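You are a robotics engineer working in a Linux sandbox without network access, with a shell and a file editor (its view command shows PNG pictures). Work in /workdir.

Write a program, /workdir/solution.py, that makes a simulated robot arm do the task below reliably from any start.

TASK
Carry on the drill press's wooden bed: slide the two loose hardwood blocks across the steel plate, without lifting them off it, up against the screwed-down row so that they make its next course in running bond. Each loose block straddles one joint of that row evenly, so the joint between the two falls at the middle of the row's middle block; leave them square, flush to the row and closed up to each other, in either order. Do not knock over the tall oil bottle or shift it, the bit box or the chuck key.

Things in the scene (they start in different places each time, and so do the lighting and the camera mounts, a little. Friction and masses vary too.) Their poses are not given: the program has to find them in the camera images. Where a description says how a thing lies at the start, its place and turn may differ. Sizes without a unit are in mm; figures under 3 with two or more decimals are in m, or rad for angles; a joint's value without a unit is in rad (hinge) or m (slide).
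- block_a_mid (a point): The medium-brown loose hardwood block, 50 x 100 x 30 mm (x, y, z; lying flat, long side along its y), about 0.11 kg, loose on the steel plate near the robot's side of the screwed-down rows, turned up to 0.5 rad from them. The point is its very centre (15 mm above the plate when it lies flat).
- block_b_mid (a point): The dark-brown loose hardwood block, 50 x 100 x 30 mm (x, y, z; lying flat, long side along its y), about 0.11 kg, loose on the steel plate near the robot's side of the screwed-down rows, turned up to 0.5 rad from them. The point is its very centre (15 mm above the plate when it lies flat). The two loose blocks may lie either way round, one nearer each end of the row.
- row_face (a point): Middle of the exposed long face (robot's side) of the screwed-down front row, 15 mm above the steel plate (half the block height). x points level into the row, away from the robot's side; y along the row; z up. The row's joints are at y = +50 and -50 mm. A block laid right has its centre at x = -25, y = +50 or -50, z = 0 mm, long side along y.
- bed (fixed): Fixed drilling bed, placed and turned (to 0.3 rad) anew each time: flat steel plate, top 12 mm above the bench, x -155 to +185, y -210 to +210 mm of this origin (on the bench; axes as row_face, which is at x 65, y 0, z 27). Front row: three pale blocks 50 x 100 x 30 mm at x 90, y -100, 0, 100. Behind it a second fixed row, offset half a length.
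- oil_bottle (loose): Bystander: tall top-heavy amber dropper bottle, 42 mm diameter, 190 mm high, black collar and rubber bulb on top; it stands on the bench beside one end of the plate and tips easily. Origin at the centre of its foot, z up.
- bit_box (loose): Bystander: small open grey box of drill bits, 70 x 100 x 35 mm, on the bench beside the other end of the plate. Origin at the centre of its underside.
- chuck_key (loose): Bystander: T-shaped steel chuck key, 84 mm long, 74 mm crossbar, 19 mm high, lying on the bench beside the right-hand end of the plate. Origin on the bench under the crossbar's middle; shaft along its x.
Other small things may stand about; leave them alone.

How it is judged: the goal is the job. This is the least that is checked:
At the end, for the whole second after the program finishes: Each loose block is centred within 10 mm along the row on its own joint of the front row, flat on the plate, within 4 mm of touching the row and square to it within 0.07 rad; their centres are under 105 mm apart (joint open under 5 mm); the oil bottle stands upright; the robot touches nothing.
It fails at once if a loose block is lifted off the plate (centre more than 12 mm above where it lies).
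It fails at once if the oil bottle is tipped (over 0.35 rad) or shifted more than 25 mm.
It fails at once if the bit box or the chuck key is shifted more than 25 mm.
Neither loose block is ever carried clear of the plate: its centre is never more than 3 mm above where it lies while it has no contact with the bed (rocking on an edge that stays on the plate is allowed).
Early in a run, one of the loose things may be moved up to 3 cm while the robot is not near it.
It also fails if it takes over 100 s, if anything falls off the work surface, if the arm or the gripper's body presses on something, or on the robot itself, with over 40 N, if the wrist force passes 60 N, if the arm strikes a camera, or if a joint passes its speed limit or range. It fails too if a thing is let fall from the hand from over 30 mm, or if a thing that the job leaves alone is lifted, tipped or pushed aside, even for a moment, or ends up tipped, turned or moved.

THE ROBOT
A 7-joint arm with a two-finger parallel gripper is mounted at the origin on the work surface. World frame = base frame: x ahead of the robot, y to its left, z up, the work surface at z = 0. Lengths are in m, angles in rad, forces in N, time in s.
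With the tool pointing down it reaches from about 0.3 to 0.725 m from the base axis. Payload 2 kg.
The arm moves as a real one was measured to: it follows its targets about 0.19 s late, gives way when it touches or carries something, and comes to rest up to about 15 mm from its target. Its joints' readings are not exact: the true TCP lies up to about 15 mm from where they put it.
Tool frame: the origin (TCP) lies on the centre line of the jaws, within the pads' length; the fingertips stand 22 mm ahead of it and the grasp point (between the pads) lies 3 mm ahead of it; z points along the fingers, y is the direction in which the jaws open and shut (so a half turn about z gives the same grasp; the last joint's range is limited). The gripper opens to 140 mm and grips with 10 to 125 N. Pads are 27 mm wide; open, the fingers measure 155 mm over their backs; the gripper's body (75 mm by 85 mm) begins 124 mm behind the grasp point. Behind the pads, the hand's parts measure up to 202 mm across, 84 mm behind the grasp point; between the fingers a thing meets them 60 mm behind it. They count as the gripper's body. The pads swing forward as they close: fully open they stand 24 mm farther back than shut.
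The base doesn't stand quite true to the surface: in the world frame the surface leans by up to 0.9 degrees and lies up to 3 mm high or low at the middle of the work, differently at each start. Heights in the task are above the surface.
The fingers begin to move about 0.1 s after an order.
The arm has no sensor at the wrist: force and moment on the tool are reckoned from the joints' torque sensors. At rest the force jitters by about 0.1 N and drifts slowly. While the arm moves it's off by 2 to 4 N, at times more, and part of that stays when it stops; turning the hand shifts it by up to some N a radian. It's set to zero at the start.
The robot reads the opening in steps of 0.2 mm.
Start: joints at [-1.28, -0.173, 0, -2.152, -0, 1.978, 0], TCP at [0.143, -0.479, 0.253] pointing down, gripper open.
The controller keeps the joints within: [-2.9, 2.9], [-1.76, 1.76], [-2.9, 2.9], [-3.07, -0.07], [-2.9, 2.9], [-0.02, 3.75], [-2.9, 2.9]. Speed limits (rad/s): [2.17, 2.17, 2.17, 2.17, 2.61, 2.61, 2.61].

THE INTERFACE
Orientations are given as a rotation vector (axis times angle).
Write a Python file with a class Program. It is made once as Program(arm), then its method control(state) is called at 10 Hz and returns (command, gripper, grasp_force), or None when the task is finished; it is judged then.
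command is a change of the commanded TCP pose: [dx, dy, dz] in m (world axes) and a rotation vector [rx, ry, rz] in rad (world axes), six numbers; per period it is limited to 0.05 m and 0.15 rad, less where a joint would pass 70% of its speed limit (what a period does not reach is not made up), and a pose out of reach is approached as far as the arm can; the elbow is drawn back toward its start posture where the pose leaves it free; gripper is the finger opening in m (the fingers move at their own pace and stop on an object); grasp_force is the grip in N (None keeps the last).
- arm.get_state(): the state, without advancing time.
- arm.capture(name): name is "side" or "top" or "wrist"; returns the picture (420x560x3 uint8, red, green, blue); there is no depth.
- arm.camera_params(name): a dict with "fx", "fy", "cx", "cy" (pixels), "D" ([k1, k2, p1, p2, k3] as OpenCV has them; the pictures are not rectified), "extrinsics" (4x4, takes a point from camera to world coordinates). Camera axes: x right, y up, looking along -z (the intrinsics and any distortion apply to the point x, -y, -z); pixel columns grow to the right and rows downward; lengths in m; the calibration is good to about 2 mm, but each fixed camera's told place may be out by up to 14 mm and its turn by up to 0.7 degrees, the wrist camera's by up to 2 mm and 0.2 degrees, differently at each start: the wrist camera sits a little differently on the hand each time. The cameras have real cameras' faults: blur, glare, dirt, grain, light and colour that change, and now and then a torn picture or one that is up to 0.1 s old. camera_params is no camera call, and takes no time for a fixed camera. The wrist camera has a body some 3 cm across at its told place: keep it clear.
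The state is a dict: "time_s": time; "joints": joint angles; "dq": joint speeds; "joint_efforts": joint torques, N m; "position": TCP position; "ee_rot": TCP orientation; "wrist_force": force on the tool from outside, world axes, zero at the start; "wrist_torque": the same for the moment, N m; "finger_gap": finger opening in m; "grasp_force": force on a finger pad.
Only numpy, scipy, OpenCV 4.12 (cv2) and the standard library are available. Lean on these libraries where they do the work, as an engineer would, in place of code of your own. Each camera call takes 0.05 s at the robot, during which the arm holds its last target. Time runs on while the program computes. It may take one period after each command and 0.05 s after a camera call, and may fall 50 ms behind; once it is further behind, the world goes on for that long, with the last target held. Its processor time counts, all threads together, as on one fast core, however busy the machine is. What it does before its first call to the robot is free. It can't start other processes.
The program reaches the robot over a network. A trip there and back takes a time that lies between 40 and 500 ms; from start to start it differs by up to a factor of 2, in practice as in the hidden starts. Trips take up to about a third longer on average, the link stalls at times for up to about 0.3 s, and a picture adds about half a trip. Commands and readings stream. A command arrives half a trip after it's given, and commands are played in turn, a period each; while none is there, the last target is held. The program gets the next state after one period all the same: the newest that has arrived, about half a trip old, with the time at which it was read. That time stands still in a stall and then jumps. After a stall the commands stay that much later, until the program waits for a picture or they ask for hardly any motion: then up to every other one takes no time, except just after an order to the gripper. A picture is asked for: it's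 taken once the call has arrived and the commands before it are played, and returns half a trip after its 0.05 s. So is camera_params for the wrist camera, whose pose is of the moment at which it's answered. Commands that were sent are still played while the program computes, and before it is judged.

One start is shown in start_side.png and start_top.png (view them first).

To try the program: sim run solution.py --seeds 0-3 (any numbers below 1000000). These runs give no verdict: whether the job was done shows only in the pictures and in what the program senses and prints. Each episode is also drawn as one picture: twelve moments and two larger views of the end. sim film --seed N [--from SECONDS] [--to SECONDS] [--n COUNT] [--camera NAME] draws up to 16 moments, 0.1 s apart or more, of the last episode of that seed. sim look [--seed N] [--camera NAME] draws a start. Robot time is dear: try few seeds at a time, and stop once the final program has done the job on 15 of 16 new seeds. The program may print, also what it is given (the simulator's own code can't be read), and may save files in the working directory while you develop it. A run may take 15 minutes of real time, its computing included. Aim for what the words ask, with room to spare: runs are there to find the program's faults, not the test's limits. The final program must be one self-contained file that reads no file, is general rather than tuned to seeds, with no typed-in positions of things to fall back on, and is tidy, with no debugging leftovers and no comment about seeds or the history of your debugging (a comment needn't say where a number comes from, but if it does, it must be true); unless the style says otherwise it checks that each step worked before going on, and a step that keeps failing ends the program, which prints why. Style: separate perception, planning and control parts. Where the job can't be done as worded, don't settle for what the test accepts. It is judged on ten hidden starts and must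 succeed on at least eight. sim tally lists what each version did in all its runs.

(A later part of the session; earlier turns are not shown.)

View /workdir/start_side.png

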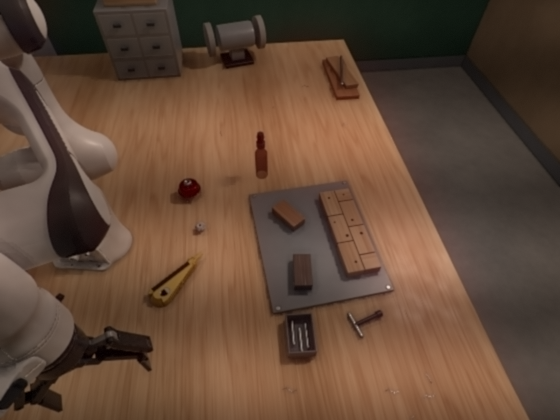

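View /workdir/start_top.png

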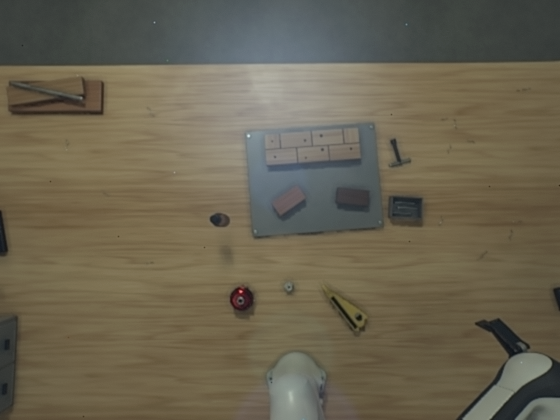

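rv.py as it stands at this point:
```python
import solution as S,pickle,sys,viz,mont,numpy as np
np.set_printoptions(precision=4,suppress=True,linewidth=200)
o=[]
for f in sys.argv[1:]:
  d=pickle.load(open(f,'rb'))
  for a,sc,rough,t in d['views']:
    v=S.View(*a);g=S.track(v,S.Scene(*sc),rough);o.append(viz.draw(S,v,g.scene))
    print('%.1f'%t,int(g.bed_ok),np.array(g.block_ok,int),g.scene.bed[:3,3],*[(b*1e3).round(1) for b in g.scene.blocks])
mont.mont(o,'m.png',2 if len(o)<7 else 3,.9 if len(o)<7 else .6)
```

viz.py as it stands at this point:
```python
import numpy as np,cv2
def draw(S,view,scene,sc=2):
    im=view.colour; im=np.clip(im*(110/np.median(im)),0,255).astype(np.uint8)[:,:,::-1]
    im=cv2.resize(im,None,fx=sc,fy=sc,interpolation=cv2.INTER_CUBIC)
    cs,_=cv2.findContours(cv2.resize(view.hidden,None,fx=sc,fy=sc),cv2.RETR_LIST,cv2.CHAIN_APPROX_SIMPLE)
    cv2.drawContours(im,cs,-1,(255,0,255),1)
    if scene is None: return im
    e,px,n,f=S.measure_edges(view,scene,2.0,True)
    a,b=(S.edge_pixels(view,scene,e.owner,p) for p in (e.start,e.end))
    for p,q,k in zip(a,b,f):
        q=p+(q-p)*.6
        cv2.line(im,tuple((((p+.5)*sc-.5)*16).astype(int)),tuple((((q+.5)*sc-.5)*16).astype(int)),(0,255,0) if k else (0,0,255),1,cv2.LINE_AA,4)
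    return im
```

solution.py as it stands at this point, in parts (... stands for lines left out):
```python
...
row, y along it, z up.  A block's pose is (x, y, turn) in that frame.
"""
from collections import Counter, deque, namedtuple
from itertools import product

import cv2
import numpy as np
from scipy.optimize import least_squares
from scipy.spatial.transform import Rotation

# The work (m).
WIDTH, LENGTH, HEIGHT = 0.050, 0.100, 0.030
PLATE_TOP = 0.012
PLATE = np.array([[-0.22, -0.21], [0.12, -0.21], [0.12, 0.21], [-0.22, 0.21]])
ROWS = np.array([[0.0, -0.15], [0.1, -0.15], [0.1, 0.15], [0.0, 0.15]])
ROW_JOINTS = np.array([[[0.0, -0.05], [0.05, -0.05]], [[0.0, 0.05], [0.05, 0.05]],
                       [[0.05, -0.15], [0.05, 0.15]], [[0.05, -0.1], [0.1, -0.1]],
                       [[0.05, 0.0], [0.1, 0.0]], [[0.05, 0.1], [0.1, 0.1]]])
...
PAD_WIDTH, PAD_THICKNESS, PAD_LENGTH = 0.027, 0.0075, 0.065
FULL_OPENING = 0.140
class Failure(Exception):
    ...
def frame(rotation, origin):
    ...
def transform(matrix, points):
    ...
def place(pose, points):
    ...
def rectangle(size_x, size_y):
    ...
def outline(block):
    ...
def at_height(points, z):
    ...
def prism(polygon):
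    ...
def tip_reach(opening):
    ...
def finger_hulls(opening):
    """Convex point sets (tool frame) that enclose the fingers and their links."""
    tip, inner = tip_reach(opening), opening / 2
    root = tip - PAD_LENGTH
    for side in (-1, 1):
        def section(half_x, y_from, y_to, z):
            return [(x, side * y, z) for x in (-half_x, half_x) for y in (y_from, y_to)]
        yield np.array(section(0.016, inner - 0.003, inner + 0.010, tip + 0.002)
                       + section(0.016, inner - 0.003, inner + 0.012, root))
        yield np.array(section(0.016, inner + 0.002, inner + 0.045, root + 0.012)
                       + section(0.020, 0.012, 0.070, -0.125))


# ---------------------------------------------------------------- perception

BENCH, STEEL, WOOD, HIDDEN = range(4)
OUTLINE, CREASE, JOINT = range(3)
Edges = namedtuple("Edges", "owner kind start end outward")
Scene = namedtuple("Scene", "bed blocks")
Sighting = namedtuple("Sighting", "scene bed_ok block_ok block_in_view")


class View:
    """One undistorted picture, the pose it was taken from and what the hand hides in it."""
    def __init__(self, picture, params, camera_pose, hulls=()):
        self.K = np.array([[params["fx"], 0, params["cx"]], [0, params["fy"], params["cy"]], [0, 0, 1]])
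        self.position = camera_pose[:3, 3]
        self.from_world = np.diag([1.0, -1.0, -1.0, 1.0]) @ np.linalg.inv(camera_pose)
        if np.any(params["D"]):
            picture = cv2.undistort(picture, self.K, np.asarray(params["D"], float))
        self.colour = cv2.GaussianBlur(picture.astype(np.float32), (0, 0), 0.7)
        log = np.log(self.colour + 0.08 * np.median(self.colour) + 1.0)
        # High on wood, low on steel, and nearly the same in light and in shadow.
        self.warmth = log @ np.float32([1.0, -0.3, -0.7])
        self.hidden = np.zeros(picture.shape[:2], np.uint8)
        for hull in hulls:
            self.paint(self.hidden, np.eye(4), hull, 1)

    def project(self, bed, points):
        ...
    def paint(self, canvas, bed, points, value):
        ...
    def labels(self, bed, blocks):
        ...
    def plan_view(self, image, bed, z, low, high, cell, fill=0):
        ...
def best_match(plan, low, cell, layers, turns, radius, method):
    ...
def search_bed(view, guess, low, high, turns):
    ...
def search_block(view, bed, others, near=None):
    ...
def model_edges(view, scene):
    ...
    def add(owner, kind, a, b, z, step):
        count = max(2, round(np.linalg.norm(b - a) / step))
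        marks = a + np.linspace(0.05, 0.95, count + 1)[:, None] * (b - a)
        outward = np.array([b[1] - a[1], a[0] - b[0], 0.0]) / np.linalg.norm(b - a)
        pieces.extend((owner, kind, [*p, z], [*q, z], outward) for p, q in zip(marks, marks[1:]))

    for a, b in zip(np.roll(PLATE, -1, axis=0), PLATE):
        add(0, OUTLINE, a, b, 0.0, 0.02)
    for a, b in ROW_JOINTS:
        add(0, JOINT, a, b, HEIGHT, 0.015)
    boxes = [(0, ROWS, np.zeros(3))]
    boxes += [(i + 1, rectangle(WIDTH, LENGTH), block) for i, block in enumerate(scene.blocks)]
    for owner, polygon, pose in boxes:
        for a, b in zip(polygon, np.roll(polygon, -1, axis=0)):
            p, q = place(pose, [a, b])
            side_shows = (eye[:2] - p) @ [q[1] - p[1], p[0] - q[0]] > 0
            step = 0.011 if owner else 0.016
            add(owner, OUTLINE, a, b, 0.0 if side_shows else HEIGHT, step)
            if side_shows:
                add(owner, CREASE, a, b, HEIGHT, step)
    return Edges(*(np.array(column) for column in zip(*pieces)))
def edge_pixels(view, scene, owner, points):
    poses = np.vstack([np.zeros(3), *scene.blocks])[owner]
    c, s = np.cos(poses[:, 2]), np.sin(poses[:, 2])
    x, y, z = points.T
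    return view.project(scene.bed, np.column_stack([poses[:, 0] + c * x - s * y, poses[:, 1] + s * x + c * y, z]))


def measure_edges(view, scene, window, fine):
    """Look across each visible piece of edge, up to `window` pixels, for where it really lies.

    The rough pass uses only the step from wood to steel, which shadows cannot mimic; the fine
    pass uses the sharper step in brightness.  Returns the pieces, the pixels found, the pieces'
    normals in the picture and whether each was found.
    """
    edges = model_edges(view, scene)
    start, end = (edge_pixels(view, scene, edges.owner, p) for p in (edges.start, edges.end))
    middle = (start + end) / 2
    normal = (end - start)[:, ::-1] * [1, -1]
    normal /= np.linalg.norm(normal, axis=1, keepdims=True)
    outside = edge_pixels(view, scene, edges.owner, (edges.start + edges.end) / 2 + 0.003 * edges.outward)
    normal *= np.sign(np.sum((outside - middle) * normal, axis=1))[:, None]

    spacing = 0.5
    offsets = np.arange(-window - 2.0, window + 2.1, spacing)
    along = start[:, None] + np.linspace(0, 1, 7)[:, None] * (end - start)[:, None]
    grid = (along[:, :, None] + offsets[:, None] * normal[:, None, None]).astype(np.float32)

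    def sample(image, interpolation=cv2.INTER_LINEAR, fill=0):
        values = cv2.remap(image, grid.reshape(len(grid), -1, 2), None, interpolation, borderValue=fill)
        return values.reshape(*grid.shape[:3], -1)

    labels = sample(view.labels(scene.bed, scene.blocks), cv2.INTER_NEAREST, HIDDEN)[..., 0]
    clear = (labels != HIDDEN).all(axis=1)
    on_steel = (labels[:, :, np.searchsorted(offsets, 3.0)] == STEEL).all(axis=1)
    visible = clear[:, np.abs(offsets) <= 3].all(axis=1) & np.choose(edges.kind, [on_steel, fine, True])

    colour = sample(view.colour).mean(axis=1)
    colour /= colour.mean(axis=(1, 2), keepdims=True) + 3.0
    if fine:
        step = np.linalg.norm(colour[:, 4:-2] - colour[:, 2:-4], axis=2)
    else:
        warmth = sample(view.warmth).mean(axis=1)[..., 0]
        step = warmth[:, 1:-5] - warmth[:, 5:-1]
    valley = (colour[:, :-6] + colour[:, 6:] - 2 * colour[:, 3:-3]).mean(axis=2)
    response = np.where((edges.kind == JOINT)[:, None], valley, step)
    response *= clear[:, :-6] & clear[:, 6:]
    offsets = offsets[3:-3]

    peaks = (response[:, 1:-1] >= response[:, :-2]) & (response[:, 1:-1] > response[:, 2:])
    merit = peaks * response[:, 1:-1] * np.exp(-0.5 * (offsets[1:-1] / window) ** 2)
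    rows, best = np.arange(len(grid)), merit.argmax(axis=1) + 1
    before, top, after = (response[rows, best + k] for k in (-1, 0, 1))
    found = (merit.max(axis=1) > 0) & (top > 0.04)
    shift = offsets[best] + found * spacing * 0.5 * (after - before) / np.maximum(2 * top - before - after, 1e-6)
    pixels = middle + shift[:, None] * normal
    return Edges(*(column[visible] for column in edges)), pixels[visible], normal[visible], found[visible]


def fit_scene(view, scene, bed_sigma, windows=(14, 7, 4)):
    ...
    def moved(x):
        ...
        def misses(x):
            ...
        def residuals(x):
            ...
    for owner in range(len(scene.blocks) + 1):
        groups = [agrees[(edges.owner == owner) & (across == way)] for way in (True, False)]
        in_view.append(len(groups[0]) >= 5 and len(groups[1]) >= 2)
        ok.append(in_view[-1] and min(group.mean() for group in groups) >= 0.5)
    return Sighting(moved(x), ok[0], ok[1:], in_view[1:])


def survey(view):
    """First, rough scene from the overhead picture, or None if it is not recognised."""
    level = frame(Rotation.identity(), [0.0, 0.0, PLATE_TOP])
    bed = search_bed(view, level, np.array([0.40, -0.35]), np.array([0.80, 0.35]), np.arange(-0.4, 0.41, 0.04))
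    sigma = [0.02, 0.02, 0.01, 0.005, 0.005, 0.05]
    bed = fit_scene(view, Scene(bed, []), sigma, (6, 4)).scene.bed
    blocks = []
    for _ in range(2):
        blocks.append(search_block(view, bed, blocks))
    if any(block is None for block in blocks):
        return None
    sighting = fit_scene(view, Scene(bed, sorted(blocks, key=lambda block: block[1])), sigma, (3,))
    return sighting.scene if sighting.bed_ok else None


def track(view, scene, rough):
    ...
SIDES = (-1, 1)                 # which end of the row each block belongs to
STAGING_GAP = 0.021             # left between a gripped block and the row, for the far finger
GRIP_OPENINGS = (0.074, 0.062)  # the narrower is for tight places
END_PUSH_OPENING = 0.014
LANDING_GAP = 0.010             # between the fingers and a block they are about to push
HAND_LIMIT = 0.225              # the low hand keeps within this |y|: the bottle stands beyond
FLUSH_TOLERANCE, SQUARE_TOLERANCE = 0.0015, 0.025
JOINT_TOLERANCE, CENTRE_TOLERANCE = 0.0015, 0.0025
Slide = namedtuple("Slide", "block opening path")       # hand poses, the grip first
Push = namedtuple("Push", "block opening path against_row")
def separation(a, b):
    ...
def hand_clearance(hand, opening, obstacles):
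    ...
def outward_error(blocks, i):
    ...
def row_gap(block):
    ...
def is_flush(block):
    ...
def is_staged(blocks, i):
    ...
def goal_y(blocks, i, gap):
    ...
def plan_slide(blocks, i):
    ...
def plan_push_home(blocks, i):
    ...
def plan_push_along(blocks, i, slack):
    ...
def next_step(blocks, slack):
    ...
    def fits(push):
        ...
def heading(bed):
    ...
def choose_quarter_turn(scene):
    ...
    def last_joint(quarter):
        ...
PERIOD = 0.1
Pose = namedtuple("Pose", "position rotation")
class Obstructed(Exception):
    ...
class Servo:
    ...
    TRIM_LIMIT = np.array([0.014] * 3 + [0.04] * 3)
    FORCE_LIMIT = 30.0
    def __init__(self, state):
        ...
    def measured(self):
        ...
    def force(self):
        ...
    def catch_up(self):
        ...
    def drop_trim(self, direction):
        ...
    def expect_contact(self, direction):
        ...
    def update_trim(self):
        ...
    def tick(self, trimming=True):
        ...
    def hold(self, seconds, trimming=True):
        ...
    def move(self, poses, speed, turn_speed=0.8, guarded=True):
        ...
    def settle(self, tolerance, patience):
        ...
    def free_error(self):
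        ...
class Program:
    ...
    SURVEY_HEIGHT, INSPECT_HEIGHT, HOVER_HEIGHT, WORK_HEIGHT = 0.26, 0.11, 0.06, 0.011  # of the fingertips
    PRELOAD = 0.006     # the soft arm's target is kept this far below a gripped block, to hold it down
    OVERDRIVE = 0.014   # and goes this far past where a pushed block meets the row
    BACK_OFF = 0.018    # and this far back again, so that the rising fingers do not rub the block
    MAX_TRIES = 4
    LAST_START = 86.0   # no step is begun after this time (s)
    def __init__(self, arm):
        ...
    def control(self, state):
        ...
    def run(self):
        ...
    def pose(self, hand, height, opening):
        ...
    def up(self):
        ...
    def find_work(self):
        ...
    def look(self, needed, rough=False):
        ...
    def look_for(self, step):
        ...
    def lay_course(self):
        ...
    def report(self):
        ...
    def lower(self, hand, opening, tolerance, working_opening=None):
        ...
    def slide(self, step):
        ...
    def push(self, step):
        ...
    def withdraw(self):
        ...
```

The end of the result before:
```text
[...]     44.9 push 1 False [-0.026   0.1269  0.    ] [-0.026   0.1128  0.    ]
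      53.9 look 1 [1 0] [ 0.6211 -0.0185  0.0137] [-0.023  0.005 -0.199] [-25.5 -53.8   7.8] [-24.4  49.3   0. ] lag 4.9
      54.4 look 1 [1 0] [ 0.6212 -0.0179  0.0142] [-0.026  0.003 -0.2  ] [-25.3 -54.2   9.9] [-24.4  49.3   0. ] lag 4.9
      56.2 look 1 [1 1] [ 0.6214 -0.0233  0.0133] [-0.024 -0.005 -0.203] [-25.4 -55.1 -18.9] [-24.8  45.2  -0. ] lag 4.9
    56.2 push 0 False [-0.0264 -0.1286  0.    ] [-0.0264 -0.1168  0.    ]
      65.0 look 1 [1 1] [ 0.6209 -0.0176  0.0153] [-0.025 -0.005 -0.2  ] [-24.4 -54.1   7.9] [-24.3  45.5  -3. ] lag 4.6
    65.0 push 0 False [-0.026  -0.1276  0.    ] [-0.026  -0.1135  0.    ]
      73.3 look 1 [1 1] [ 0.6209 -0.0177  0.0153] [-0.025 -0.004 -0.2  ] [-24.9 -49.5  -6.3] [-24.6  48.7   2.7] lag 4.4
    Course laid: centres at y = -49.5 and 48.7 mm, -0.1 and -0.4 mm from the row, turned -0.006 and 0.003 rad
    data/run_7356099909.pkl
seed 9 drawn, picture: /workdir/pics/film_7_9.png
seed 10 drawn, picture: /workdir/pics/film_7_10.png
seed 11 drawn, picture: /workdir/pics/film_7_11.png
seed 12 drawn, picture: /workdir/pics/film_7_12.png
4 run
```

```bash
cd /workdir; cat > rv.py <<'E'
import solution as S,pickle,sys,viz,mont,numpy as np,glob
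np.set_printoptions(precision=4,suppress=True,linewidth=200)
o=[]
for f in sys.argv[1:]:
  f,_,ix=f.partition(':')
  d=pickle.load(open(glob.glob('data/run_*%s.pkl'%f)[0],'rb'))
  for k in (map(int,ix.split(',')) if ix else range(len(d['views']))):
    a,sc,rough,t=d['views'][k]
    v=S.View(*a);g=S.track(v,S.Scene(*sc),rough);o.append(viz.draw(S,v,g.scene))
    print('%.1f'%t,int(g.bed_ok),np.array(g.block_ok,int),g.scene.bed[:3,3],*[(b*1e3).round(1) for b in g.scene.blocks])
mont.mont(o,'m.png',2 if len(o)<7 else 3,.8 if len(o)<7 else .6)
E
python3 rv.py 7407:3 7658:1,2,7 9909:0,6
```

View /workdir/m.png

```text
22.6 0 [0 1] [ 0.7018 -0.0382  0.0099] [-25. -50.   0.] [-108.6   58.7   57.4]
5.9 1 [1 1] [ 0.5805 -0.1285  0.0064] [ -89.3  -67.  -303.8] [-107.6   80.1 -616. ]
14.9 1 [0 1] [ 0.5814 -0.1301  0.007 ] [-46. -50.   0.] [-108.2   79.4 -613.6]
46.3 1 [1 1] [ 0.5813 -0.1305  0.0072] [-24.6 -55.2 -27.3] [-42.5  45.1 -14. ]
3.8 1 [0 1] [ 0.6207 -0.0244  0.0132] [-126.1 -130.3 -733.7] [-121.   146.4  144.5]
53.9 1 [1 0] [ 0.6211 -0.0185  0.0137] [-25.5 -53.8   7.8] [-24.4  49.3   0. ]
```

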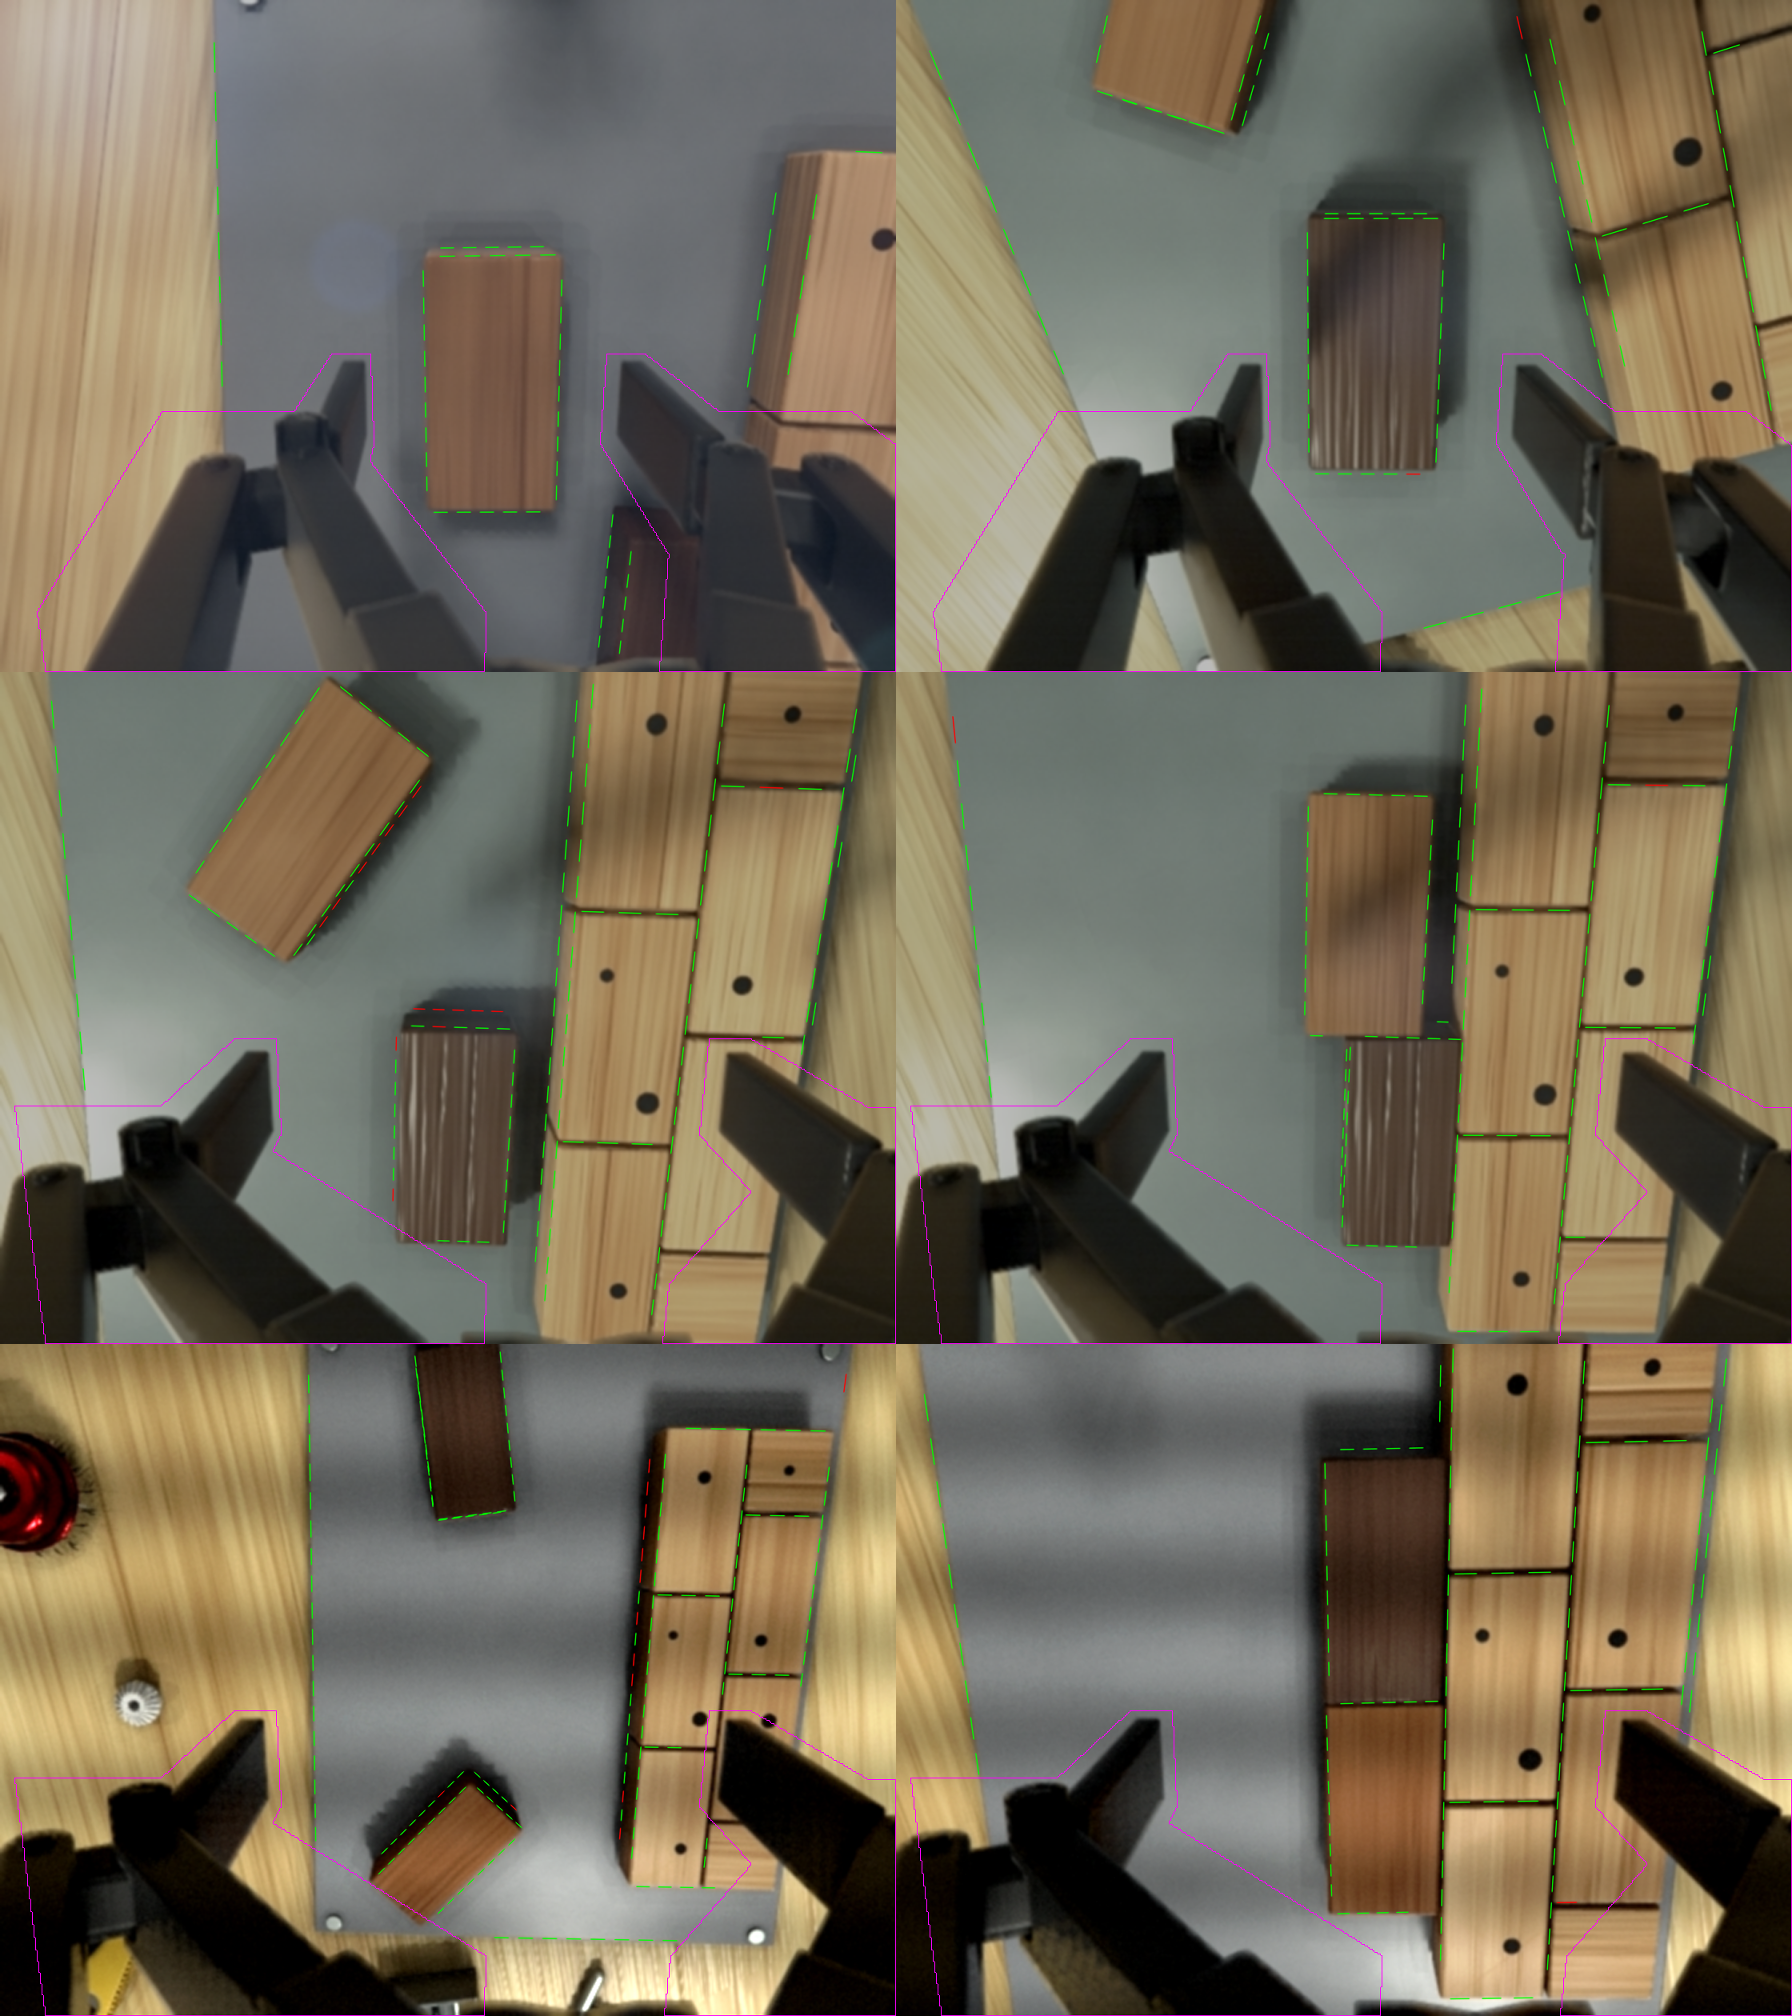

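```bash
cd /workdir; python3 - <<'E'
s=open('solution.py').read()
s=s.replace("section(0.020, 0.012, 0.070, -0.125)","section(0.020, 0.008, 0.075, -0.145)")
s=s.replace("OUTLINE, CREASE, JOINT = range(3)\n","OUTLINE, FOOT, CREASE, JOINT = range(4)     # edges: top or side against steel, top against side, dark line\n")
s=s.replace("from scipy.optimize","from scipy.ndimage import gaussian_filter1d\nfrom scipy.optimize")
s=s.replace('''            add(owner, OUTLINE, a, b, 0.0 if side_shows else HEIGHT, step)
            if side_shows:
                add(owner, CREASE, a, b, HEIGHT, step)
''','''            add(owner, CREASE if side_shows else OUTLINE, a, b, HEIGHT, step)
            if side_shows:
                add(owner, FOOT, a, b, 0.0, step)
''')
a=s.index("def measure_edges"); b=s.index("def survey")
s=s[:a]+'''class EdgeProbe:
    """How much the picture looks like each visible piece of edge, up to `window` pixels either side of it."""

    SPACING, MARGIN, FLOOR = 0.5, 5.0, 0.02

    def __init__(self, view, scene, window):
        edges = model_edges(view, scene)
        points = (edges.start + edges.end) / 2
        start, end, middle, outside = (edge_pixels(view, scene, edges.owner, p) for p in
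                                       (edges.start, edges.end, points, points + 0.003 * edges.outward))
        normal = (end - start)[:, ::-1] * [1, -1]
        normal /= np.linalg.norm(normal, axis=1, keepdims=True)
        normal *= np.sign(np.sum((outside - middle) * normal, axis=1))[:, None]
        offsets = np.arange(-window - self.MARGIN, window + self.MARGIN + 0.1, self.SPACING)
        along = start[:, None] + np.linspace(0, 1, 9)[:, None] * (end - start)[:, None]
        grid = (along[:, :, None] + offsets[:, None] * normal[:, None, None]).astype(np.float32)

        def sample(image, interpolation=cv2.INTER_LINEAR, **border):
            values = cv2.remap(image, grid.reshape(len(grid), -1, 2), None, interpolation, **border)
            return values.reshape(*grid.shape[:3], -1)

        def smooth(profile, pixels, order=0):
            return gaussian_filter1d(profile, pixels / self.SPACING, axis=1, order=order) / self.SPACING ** order

        label_image = view.labels(scene.bed, scene.blocks)
        labels = sample(label_image, cv2.INTER_NEAREST, borderValue=HIDDEN)[..., 0]
        clear = (labels != HIDDEN).all(axis=1)
        on_steel = (labels[:, :, np.searchsorted(offsets, 3.0)] == STEEL).all(axis=1)
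        visible = clear[:, np.abs(offsets) <= 3].all(axis=1) & (on_steel | (edges.kind >= CREASE))

        # Brightness places an edge sharply; warmth tells it from the edge of a shadow or a streak of grain.
        colour = sample(view.colour, borderMode=cv2.BORDER_REPLICATE).mean(axis=1)
        colour /= smooth(colour.mean(axis=2, keepdims=True), 3.0) + 0.3 * view.level
        warmth = sample(view.warmth, borderMode=cv2.BORDER_REPLICATE).mean(axis=1)[..., 0]
        steel = view.warmth[label_image == STEEL]
        step = np.linalg.norm(smooth(colour, 0.5, 1), axis=2)
        leaves_wood = np.clip(-smooth(warmth, 2.5, 1) / 0.02, 0, 1)
        on_wood = np.clip((np.roll(smooth(warmth, 1.5), 6, axis=1) - (np.median(steel) if steel.size else 0)) / 0.15, 0, 1)
        valley = np.maximum(3 * smooth(colour.mean(axis=2), 1.6, 2), 0)
        response = np.choose(edges.kind[:, None], [step * leaves_wood, step * leaves_wood, step * on_wood, valley])

        inside = np.abs(offsets) <= window
        self.view, self.window, self.offsets = view, window, offsets[inside]
        self.response = (response * clear)[visible][:, inside]
        self.edges = Edges(*(column[visible] for column in edges))
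        self.points, self.middle, self.normal = points[visible], middle[visible], normal[visible]
        self.weight = np.array([1.0, 0.4, 0.6, 1.0])[self.edges.kind]

    def shifts(self, scene):
        """Where across each profile the scene puts its piece of edge."""
        return np.sum((edge_pixels(self.view, scene, self.edges.owner, self.points) - self.middle) * self.normal, axis=1)

    def peaks(self):
        """The likeliest place of each piece, and whether it was found at all."""
        response = self.response
        crest = (response[:, 1:-1] >= response[:, :-2]) & (response[:, 1:-1] > response[:, 2:])
        merit = crest * response[:, 1:-1] * np.exp(-0.5 * (self.offsets[1:-1] / self.window) ** 2)
        rows, best = np.arange(len(response)), merit.argmax(axis=1) + 1
        before, top, after = (response[rows, best + k] for k in (-1, 0, 1))
        found = crest[rows, best - 1] & (top > self.FLOOR)
        fraction = found * 0.5 * (after - before) / np.maximum(2 * top - before - after, 1e-6)
        return self.offsets[best] + fraction * self.SPACING, found


def snap_blocks(view, scene, window):
    """Move each block to the nearby pose that all its edges together like best."""
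    probe = EdgeProbe(view, scene, window)
    steps = np.array([0.0007, 0.0007, 0.012])
    trials = np.array(list(product(range(-12, 13), range(-12, 13), range(-8, 9))), np.float32)
    slopes = np.array([probe.shifts(Scene(scene.bed, [block + step for block in scene.blocks]))
                       for step in np.diag(steps)], np.float32)
    strength = np.sqrt(gaussian_filter1d(probe.response, 1.0, axis=1)) * probe.weight[:, None]
    strength[:, [0, -1]] = 0.0
    blocks = []
    for i, block in enumerate(scene.blocks):
        own = np.flatnonzero(probe.edges.owner == i + 1)
        columns = np.rint((trials @ slopes[:, own] + window) / probe.SPACING).astype(int)
        score = strength[own, np.clip(columns, 0, strength.shape[1] - 1)].sum(axis=1)
        blocks.append(block + steps * trials[np.argmax(score - 0.001 * np.sum(trials ** 2, axis=1))])
    return Scene(scene.bed, blocks)


def fit_scene(view, scene, bed_sigma, windows=(14, 7, 4)):
    """Fit the bed (six freedoms) and the blocks (three each) to the picture's edges."""
    pivot = transform(np.linalg.inv(scene.bed), view.position) * [1, 1, 0]
    sigma = np.r_[bed_sigma, np.tile([0.01, 0.01, 0.2], len(scene.blocks))]

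    def moved(x):
        change = x * sigma
        turn = Rotation.from_rotvec(change[3:6])
        bed = scene.bed @ frame(turn, change[:3] + pivot - turn.apply(pivot))
        return Scene(bed, [block + d for block, d in zip(scene.blocks, change[6:].reshape(-1, 3))])

    def improve(x, window, with_blocks):
        probe = EdgeProbe(view, moved(x), window)
        peaks, found = probe.peaks()
        weight, scale = probe.weight * found * (with_blocks | (probe.edges.owner == 0)), window / 3

        def residuals(x):
            miss = probe.shifts(moved(x)) - peaks
            return np.r_[weight * np.sign(miss) * scale * np.sqrt(np.log1p((miss / scale) ** 2)), x]

        return x + least_squares(lambda change: residuals(x + change), 0 * x, method="lm", ftol=1e-4).x

    x = np.zeros(len(sigma))
    for window in windows:
        x = improve(x, window, False)
    if scene.blocks:
        scene = Scene(scene.bed, snap_blocks(view, moved(x), windows[0]).blocks)
    for window in (3, 2.5):
        x = improve(x, window, True)

    probe = EdgeProbe(view, moved(x), 6)
    peaks, found = probe.peaks()
    agrees, edges = found & (np.abs(peaks) < 2.0), probe.edges
    lengthwise = np.abs(edges.outward[:, 0]) > 0.5
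    in_view, ok = [], []
    for owner in range(len(scene.blocks) + 1):
        counted = (edges.owner == owner) & (edges.kind != FOOT)
        long, short = agrees[counted & lengthwise], agrees[counted & ~lengthwise]
        in_view.append(len(long) >= 5 and (len(short) >= 2 or owner == 0))
        ok.append(in_view[-1] and all(group.mean() >= 0.45 for group in (long, short) if len(group) >= 2))
    return Sighting(moved(x), ok[0], ok[1:], in_view[1:])


'''+s[b:]
s=s.replace('''        log = np.log(self.colour + 0.08 * np.median(self.colour) + 1.0)''','''        self.level = float(np.median(self.colour)) + 1.0
        log = np.log(self.colour + 0.08 * self.level + 1.0)''')
open('solution.py','w').write(s)
v=open('viz.py').read()
v=v.replace("e,px,n,f=S.measure_edges(view,scene,2.0,True)","P=S.EdgeProbe(view,scene,6);e=P.edges;pk,f=P.peaks();f=f&(abs(pk)<2)")
open('viz.py','w').write(v)
E
cat > ev.py <<'E'
import solution as S,pickle,sys,numpy as np,glob,time
np.set_printoptions(precision=4,suppress=True,linewidth=200)
res={}
for f in sorted(glob.glob('data/run_*%s.pkl'%(sys.argv[1] if len(sys.argv)>1 else ''))):
  d=pickle.load(open(f,'rb'));print(f);bed=None
  for a,sc,rough,t in d['views']:
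    t0=time.time();v=S.View(*a);g=S.track(v,S.Scene(*sc),rough);dt=time.time()-t0
    P=S.EdgeProbe(v,g.scene,3);pk,fd=P.peaks();e=P.edges
    for o in (0,1):
      for k in range(4):
        for lw in (0,1):
          res.setdefault((o,k,lw),[]).extend(pk[fd&((e.owner>0)==o)&(e.kind==k)&((abs(e.outward[:,0])>.5)==lw)])
    print('%5.1f %.2f'%(t,dt),int(g.bed_ok),np.array(g.block_ok,int),np.array(g.block_in_view,int),(g.scene.bed[:3,3]*1e3).round(1),S.Rotation.from_matrix(g.scene.bed[:3,:3]).as_rotvec().round(3),*[(b*1e3).round(1) for b in g.scene.blocks],'h%.2f rms%.2f'%(v.position[2],np.sqrt(np.mean(pk[fd]**2))))
for k,r in res.items():
  if r: print(k,len(r),np.round([np.median(r),np.std(r)],2))
E
python3 ev.py
```

```text
data/run_7223386882.pkl
  4.2 0.11 1 [1 1] [1 1] [576.1 186.5  11.8] [-0.02   0.018  0.256] [ -73.7  -28.5 -271.9] [-131.5   86.4 -324.9] h0.48 rms0.96
  4.7 0.10 1 [1 1] [1 1] [576.8 186.   12.1] [-0.021  0.018  0.256] [ -73.8  -28.5 -272.7] [-131.5   86.3 -324.7] h0.48 rms0.99
  5.9 0.10 1 [1 1] [1 1] [577.7 187.3  11.6] [-0.024  0.015  0.255] [ -73.8  -28.5 -272.8] [-130.2   85.8 -352.7] h0.48 rms0.86
  7.2 0.11 1 [1 1] [1 1] [577.4 186.8  11.7] [-0.023  0.012  0.256] [ -73.4  -28.9 -270.5] [-131.1   86.1 -319. ] h0.48 rms0.87
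data/run_7271847293.pkl
  4.3 0.10 1 [1 1] [1 1] [576.1 186.6  11.9] [-0.02   0.016  0.256] [ -73.6  -28.7 -275.2] [-131.4   86.3 -324.5] h0.48 rms0.91
  6.5 0.10 1 [1 1] [1 1] [575.5 193.9   8.9] [-0.02   0.02   0.262] [ -74.4  -29.7 -276.6] [-130.6   86.5 -328.5] h0.29 rms1.03
 14.9 0.09 1 [1 1] [1 1] [576.2 192.7   8.8] [-0.019  0.025  0.264] [-45.  -50.9   8.8] [-132.8   86.3 -338.8] h0.31 rms0.70
 23.1 0.09 1 [0 1] [0 1] [577.9 195.8  10.6] [-0.018  0.025  0.273] [-25. -50.   0.] [-131.9   86.6 -339.3] h0.28 rms0.93
 32.5 0.09 1 [1 1] [1 1] [576.  192.4  10.3] [-0.02   0.017  0.263] [-25.2 -50.5   4.4] [-44.1  52.2   9.4] h0.32 rms0.91
 40.4 0.08 1 [1 1] [1 1] [575.8 192.6  10. ] [-0.021  0.016  0.263] [-25.1 -50.6   0.3] [-25.5  50.1   1.3] h0.32 rms0.69
data/run_7346857407.pkl
  3.7 0.12 1 [1 1] [1 1] [700.4 -45.6   8.8] [-0.028  0.027  0.151] [ -76.3  -72.3 -121. ] [-107.8   58.6   59.1] h0.48 rms0.73
  6.0 0.08 1 [1 1] [1 1] [700.6 -39.1   6.9] [-0.028  0.028  0.157] [ -75.2  -72.4 -106.7] [-108.1   59.1   53.8] h0.29 rms0.76
 14.1 0.09 1 [1 1] [1 1] [700.8 -39.8   8.2] [-0.028  0.028  0.157] [-43.8 -49.3   6.5] [-108.1   58.7   54. ] h0.31 rms0.79
 22.6 0.09 1 [0 1] [0 1] [700.8 -38.2   7.6] [-0.028  0.03   0.161] [-25. -50.   0.] [-107.8   58.2   53.3] h0.29 rms0.93
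 23.1 0.09 1 [0 1] [0 1] [700.9 -38.2   7.7] [-0.028  0.03   0.161] [-25. -50.   0.] [-107.9   58.1   51.7] h0.29 rms0.91
 25.1 0.10 1 [1 1] [1 1] [700.5 -43.9   9.9] [-0.045  0.022  0.149] [-26.1 -49.1   6.3] [-107.3   57.9   62.6] h0.44 rms0.83
 26.9 0.09 1 [1 1] [1 1] [700.7 -40.1   8.5] [-0.029  0.025  0.157] [-25.9 -50.2   0.5] [-107.9   58.5   54.7] h0.32 rms0.81
 28.4 0.09 1 [0 1] [0 1] [700.8 -37.9   7.5] [-0.028  0.03   0.162] [-26.2 -50.5  -0.4] [-107.8   58.1   52.1] h0.28 rms0.61
 28.8 0.09 1 [0 1] [0 1] [700.8 -37.9   7.6] [-0.028  0.03   0.162] [-26.2 -50.5  -0.4] [-107.8   58.2   51.6] h0.28 rms0.60
 30.9 0.10 1 [1 1] [1 1] [700.4 -43.9   9.9] [-0.046  0.022  0.149] [-26.1 -49.1   4.4] [-107.3   57.9   61.7] h0.44 rms0.82
 32.6 0.09 1 [1 1] [1 1] [700.7 -40.    8.7] [-0.03   0.025  0.156] [-25.8 -50.3   0.6] [-107.8   58.3   56.9] h0.32 rms0.80
 34.1 0.09 1 [0 1] [0 1] [700.8 -38.    7.9] [-0.029  0.029  0.162] [-26.2 -50.5  -0.6] [-107.8   58.3   51.1] h0.29 rms0.75
 34.6 0.09 1 [0 1] [0 1] [700.7 -38.    7.8] [-0.029  0.029  0.162] [-26.2 -50.5  -0.6] [-107.7   58.3   53. ] h0.29 rms0.71
 36.7 0.10 1 [1 1] [1 1] [700.3 -43.9  10.4] [-0.045  0.02   0.149] [-26.  -49.4   6.1] [-107.3   57.8   62.9] h0.44 rms0.82
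 47.3 0.09 1 [1 1] [1 1] [700.6 -39.7   8.6] [-0.028  0.026  0.156] [-26.2 -51.9   4.2] [-44.4  49.9 -16.8] h0.32 rms0.84
 55.6 0.08 1 [1 1] [1 1] [700.9 -39.4   9.1] [-0.03   0.026  0.157] [-26.3 -51.5   7.9] [-26.   49.    3.5] h0.32 rms0.62
data/run_7355847658.pkl
  3.4 0.10 1 [1 1] [1 1] [ 578.2 -135.9    9. ] [-0.019  0.006 -0.297] [ -88.4  -65.5 -286.7] [-108.3   79.9 -618.1] h0.48 rms0.93
  5.9 0.09 1 [1 1] [1 1] [ 580.4 -128.3    7. ] [-0.018  0.002 -0.285] [ -88.4  -65.9 -301.8] [-107.6   79.4 -609.1] h0.29 rms0.87
 14.9 0.08 1 [1 1] [1 1] [ 581.3 -130.     7.1] [-0.015  0.001 -0.287] [-44.8 -52.   12.5] [-107.9   79.4 -616.9] h0.31 rms0.92
 15.6 0.08 1 [1 1] [1 1] [ 581.3 -129.9    7.7] [-0.016 -0.003 -0.286] [-44.5 -51.9  12.8] [-107.6   79.4 -615.9] h0.31 rms0.85
 17.4 0.09 1 [1 1] [1 1] [ 580.  -134.9    8.3] [-0.025 -0.006 -0.292] [-44.2 -50.9   9.4] [-107.2   79.4 -612.9] h0.43 rms0.76
 27.4 0.09 1 [0 1] [0 1] [ 581.3 -129.    10.6] [-0.024 -0.001 -0.288] [-25.  -53.5   0. ] [-107.5   80.  -603.1] h0.28 rms1.08
 38.3 0.09 1 [1 1] [1 1] [ 581.  -129.7    8.7] [-0.022 -0.006 -0.287] [-17.8 -54.8   1.5] [-41.7  44.9 -15. ] h0.31 rms0.82
 46.3 0.08 1 [1 1] [1 1] [ 581.  -130.     8.5] [-0.022 -0.003 -0.288] [-17.4 -54.6   9.7] [-41.8  45.1 -16.8] h0.32 rms0.81
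 54.3 0.08 1 [1 1] [1 1] [ 581.2 -130.1    8.3] [-0.025  0.003 -0.29 ] [-17.6 -54.3  12.6] [-42.1  45.2 -15.8] h0.32 rms0.85
 62.8 0.08 1 [1 1] [1 1] [ 581.  -129.9    8.7] [-0.025 -0.003 -0.289] [-17.3 -53.9  12.9] [-25.5  45.9  -1.1] h0.32 rms0.75
 72.8 0.08 1 [1 1] [1 1] [ 580.8 -130.2    8.8] [-0.024 -0.003 -0.289] [-18.3 -51.7   7.8] [-25.4  47.4  -4.7] h0.32 rms0.65
data/run_7356099909.pkl
  3.8 0.10 1 [1 1] [1 1] [620.5 -24.2  13.5] [-0.021  0.006 -0.206] [-127.1 -130.5 -738.6] [-120.9  146.3  150.4] h0.47 rms1.00
  6.3 0.08 1 [0 1] [0 1] [623.9 -17.2  13.4] [-0.022  0.011 -0.197] [-126.1 -130.3 -733.7] [-120.9  144.5  149.6] h0.28 rms0.43
 16.0 0.09 1 [0 1] [0 1] [621.1 -18.4  14.4] [-0.025  0.003 -0.199] [-126.1 -130.3 -733.7] [-42.2  53.7   1.2] h0.32 rms0.87
 25.0 0.09 1 [1 0] [1 0] [621.1 -15.4  11.8] [-0.023  0.005 -0.198] [-124.3 -131.9 -731.4] [-25.  50.   0.] h0.29 rms0.86
 36.2 0.08 1 [1 1] [1 1] [621.4 -17.8  14. ] [-0.021  0.004 -0.199] [-43.3 -51.2  -3.7] [-24.5  52.8   3.9] h0.32 rms0.74
 44.9 0.09 1 [1 1] [1 1] [621.2 -18.5  14.1] [-0.02   0.004 -0.198] [-25.5 -48.9  -0.4] [-24.4  53.3   5.5] h0.32 rms0.83
 53.9 0.08 1 [1 1] [1 1] [621.  -18.1  14.5] [-0.02  -0.001 -0.199] [-25.4 -54.1   7.6] [-25.   44.7  -2.9] h0.32 rms0.69
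 54.4 0.18 1 [1 1] [1 1] [621.1 -17.8  14.7] [-0.02  -0.003 -0.199] [-25.8 -54.6  -9.8] [-24.8  44.4  -3.7] h0.32 rms0.73
 56.2 0.09 1 [1 1] [1 1] [621.3 -23.1  13.4] [-0.025 -0.005 -0.205] [-25.5 -54.5   5.1] [-24.8  44.9  -0.1] h0.44 rms0.68
 65.0 0.09 1 [1 1] [1 1] [620.9 -18.1  15. ] [-0.023 -0.004 -0.199] [-24.9 -53.8   9.8] [-24.6  44.5  -0.2] h0.32 rms0.70
 73.3 0.08 1 [1 1] [1 1] [620.9 -18.1  14.9] [-0.025 -0.001 -0.199] [-25.1 -49.2  11.4] [-25.   49.1   3.5] h0.32 rms0.72
data/run_7358056460.pkl
  3.8 0.10 1 [1 1] [1 1] [635.6 -34.4  10.3] [-0.015  0.022 -0.224] [-107.  -107.3  393.8] [-58.1  90.7  -9.4] h0.48 rms0.88
  6.3 0.09 1 [0 1] [0 1] [639.7 -27.9  10. ] [-0.015  0.025 -0.213] [-107.8 -107.6  392.8] [-57.3  89.6 -11. ] h0.29 rms0.90
 14.8 0.08 1 [0 1] [0 1] [636.5 -28.6   9.8] [-0.017  0.018 -0.218] [-107.8 -107.6  392.8] [-44.4  49.5  -6.5] h0.32 rms1.00
 24.0 0.09 1 [1 0] [1 0] [636.2 -26.7   7.8] [-0.017  0.022 -0.217] [-107.3 -108.1  399.1] [-25.  50.   0.] h0.29 rms0.79
 34.4 0.09 1 [1 1] [1 1] [636.8 -28.3   9.8] [-0.016  0.018 -0.216] [-47.4 -46.8  -5.5] [-25.5  53.6  -4.2] h0.31 rms0.62
 43.1 0.08 1 [1 1] [1 1] [636.7 -28.5  10.2] [-0.017  0.016 -0.217] [-24.9 -46.7   5.6] [-25.5  53.6  -5.7] h0.32 rms0.75
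 52.0 0.08 1 [1 1] [1 1] [636.6 -28.5  10.3] [-0.015  0.015 -0.217] [-25.9 -54.4  -3.7] [-26.3  46.   -4.6] h0.32 rms0.65
 59.7 0.08 1 [1 1] [1 1] [636.9 -28.4   9.6] [-0.017  0.019 -0.217] [-26.1 -54.4  -4.7] [-25.3  46.2  -3.1] h0.32 rms0.66
 68.6 0.08 1 [1 1] [1 1] [636.8 -28.5   9.5] [-0.014  0.019 -0.217] [-26.  -54.6  -2.3] [-25.3  46.1  -2.6] h0.32 rms0.68
 77.2 0.08 1 [1 1] [1 1] [636.6 -28.5  10. ] [-0.014  0.016 -0.216] [-25.8 -50.4   1.9] [-25.1  50.1  -2.7] h0.32 rms0.61
(0, 0, 0) 448 [-0.23  0.52]
(0, 0, 1) 1211 [-0.24  0.52]
(0, 1, 0) 6 [0.47 1.06]
(0, 1, 1) 518 [-1.35  0.62]
(0, 2, 0) 7 [-2.11  0.87]
(0, 2, 1) 903 [-0.43  0.54]
(0, 3, 0) 543 [-0.    0.86]
(0, 3, 1) 842 [-0.06  0.2 ]
(1, 0, 0) 538 [-0.12  0.41]
(1, 0, 1) 887 [-0.21  0.57]
(1, 1, 0) 192 [-0.63  0.81]
(1, 1, 1) 525 [-1.01  0.77]
(1, 2, 0) 296 [-0.06  0.96]
(1, 2, 1) 552 [0.06 0.9 ]
```

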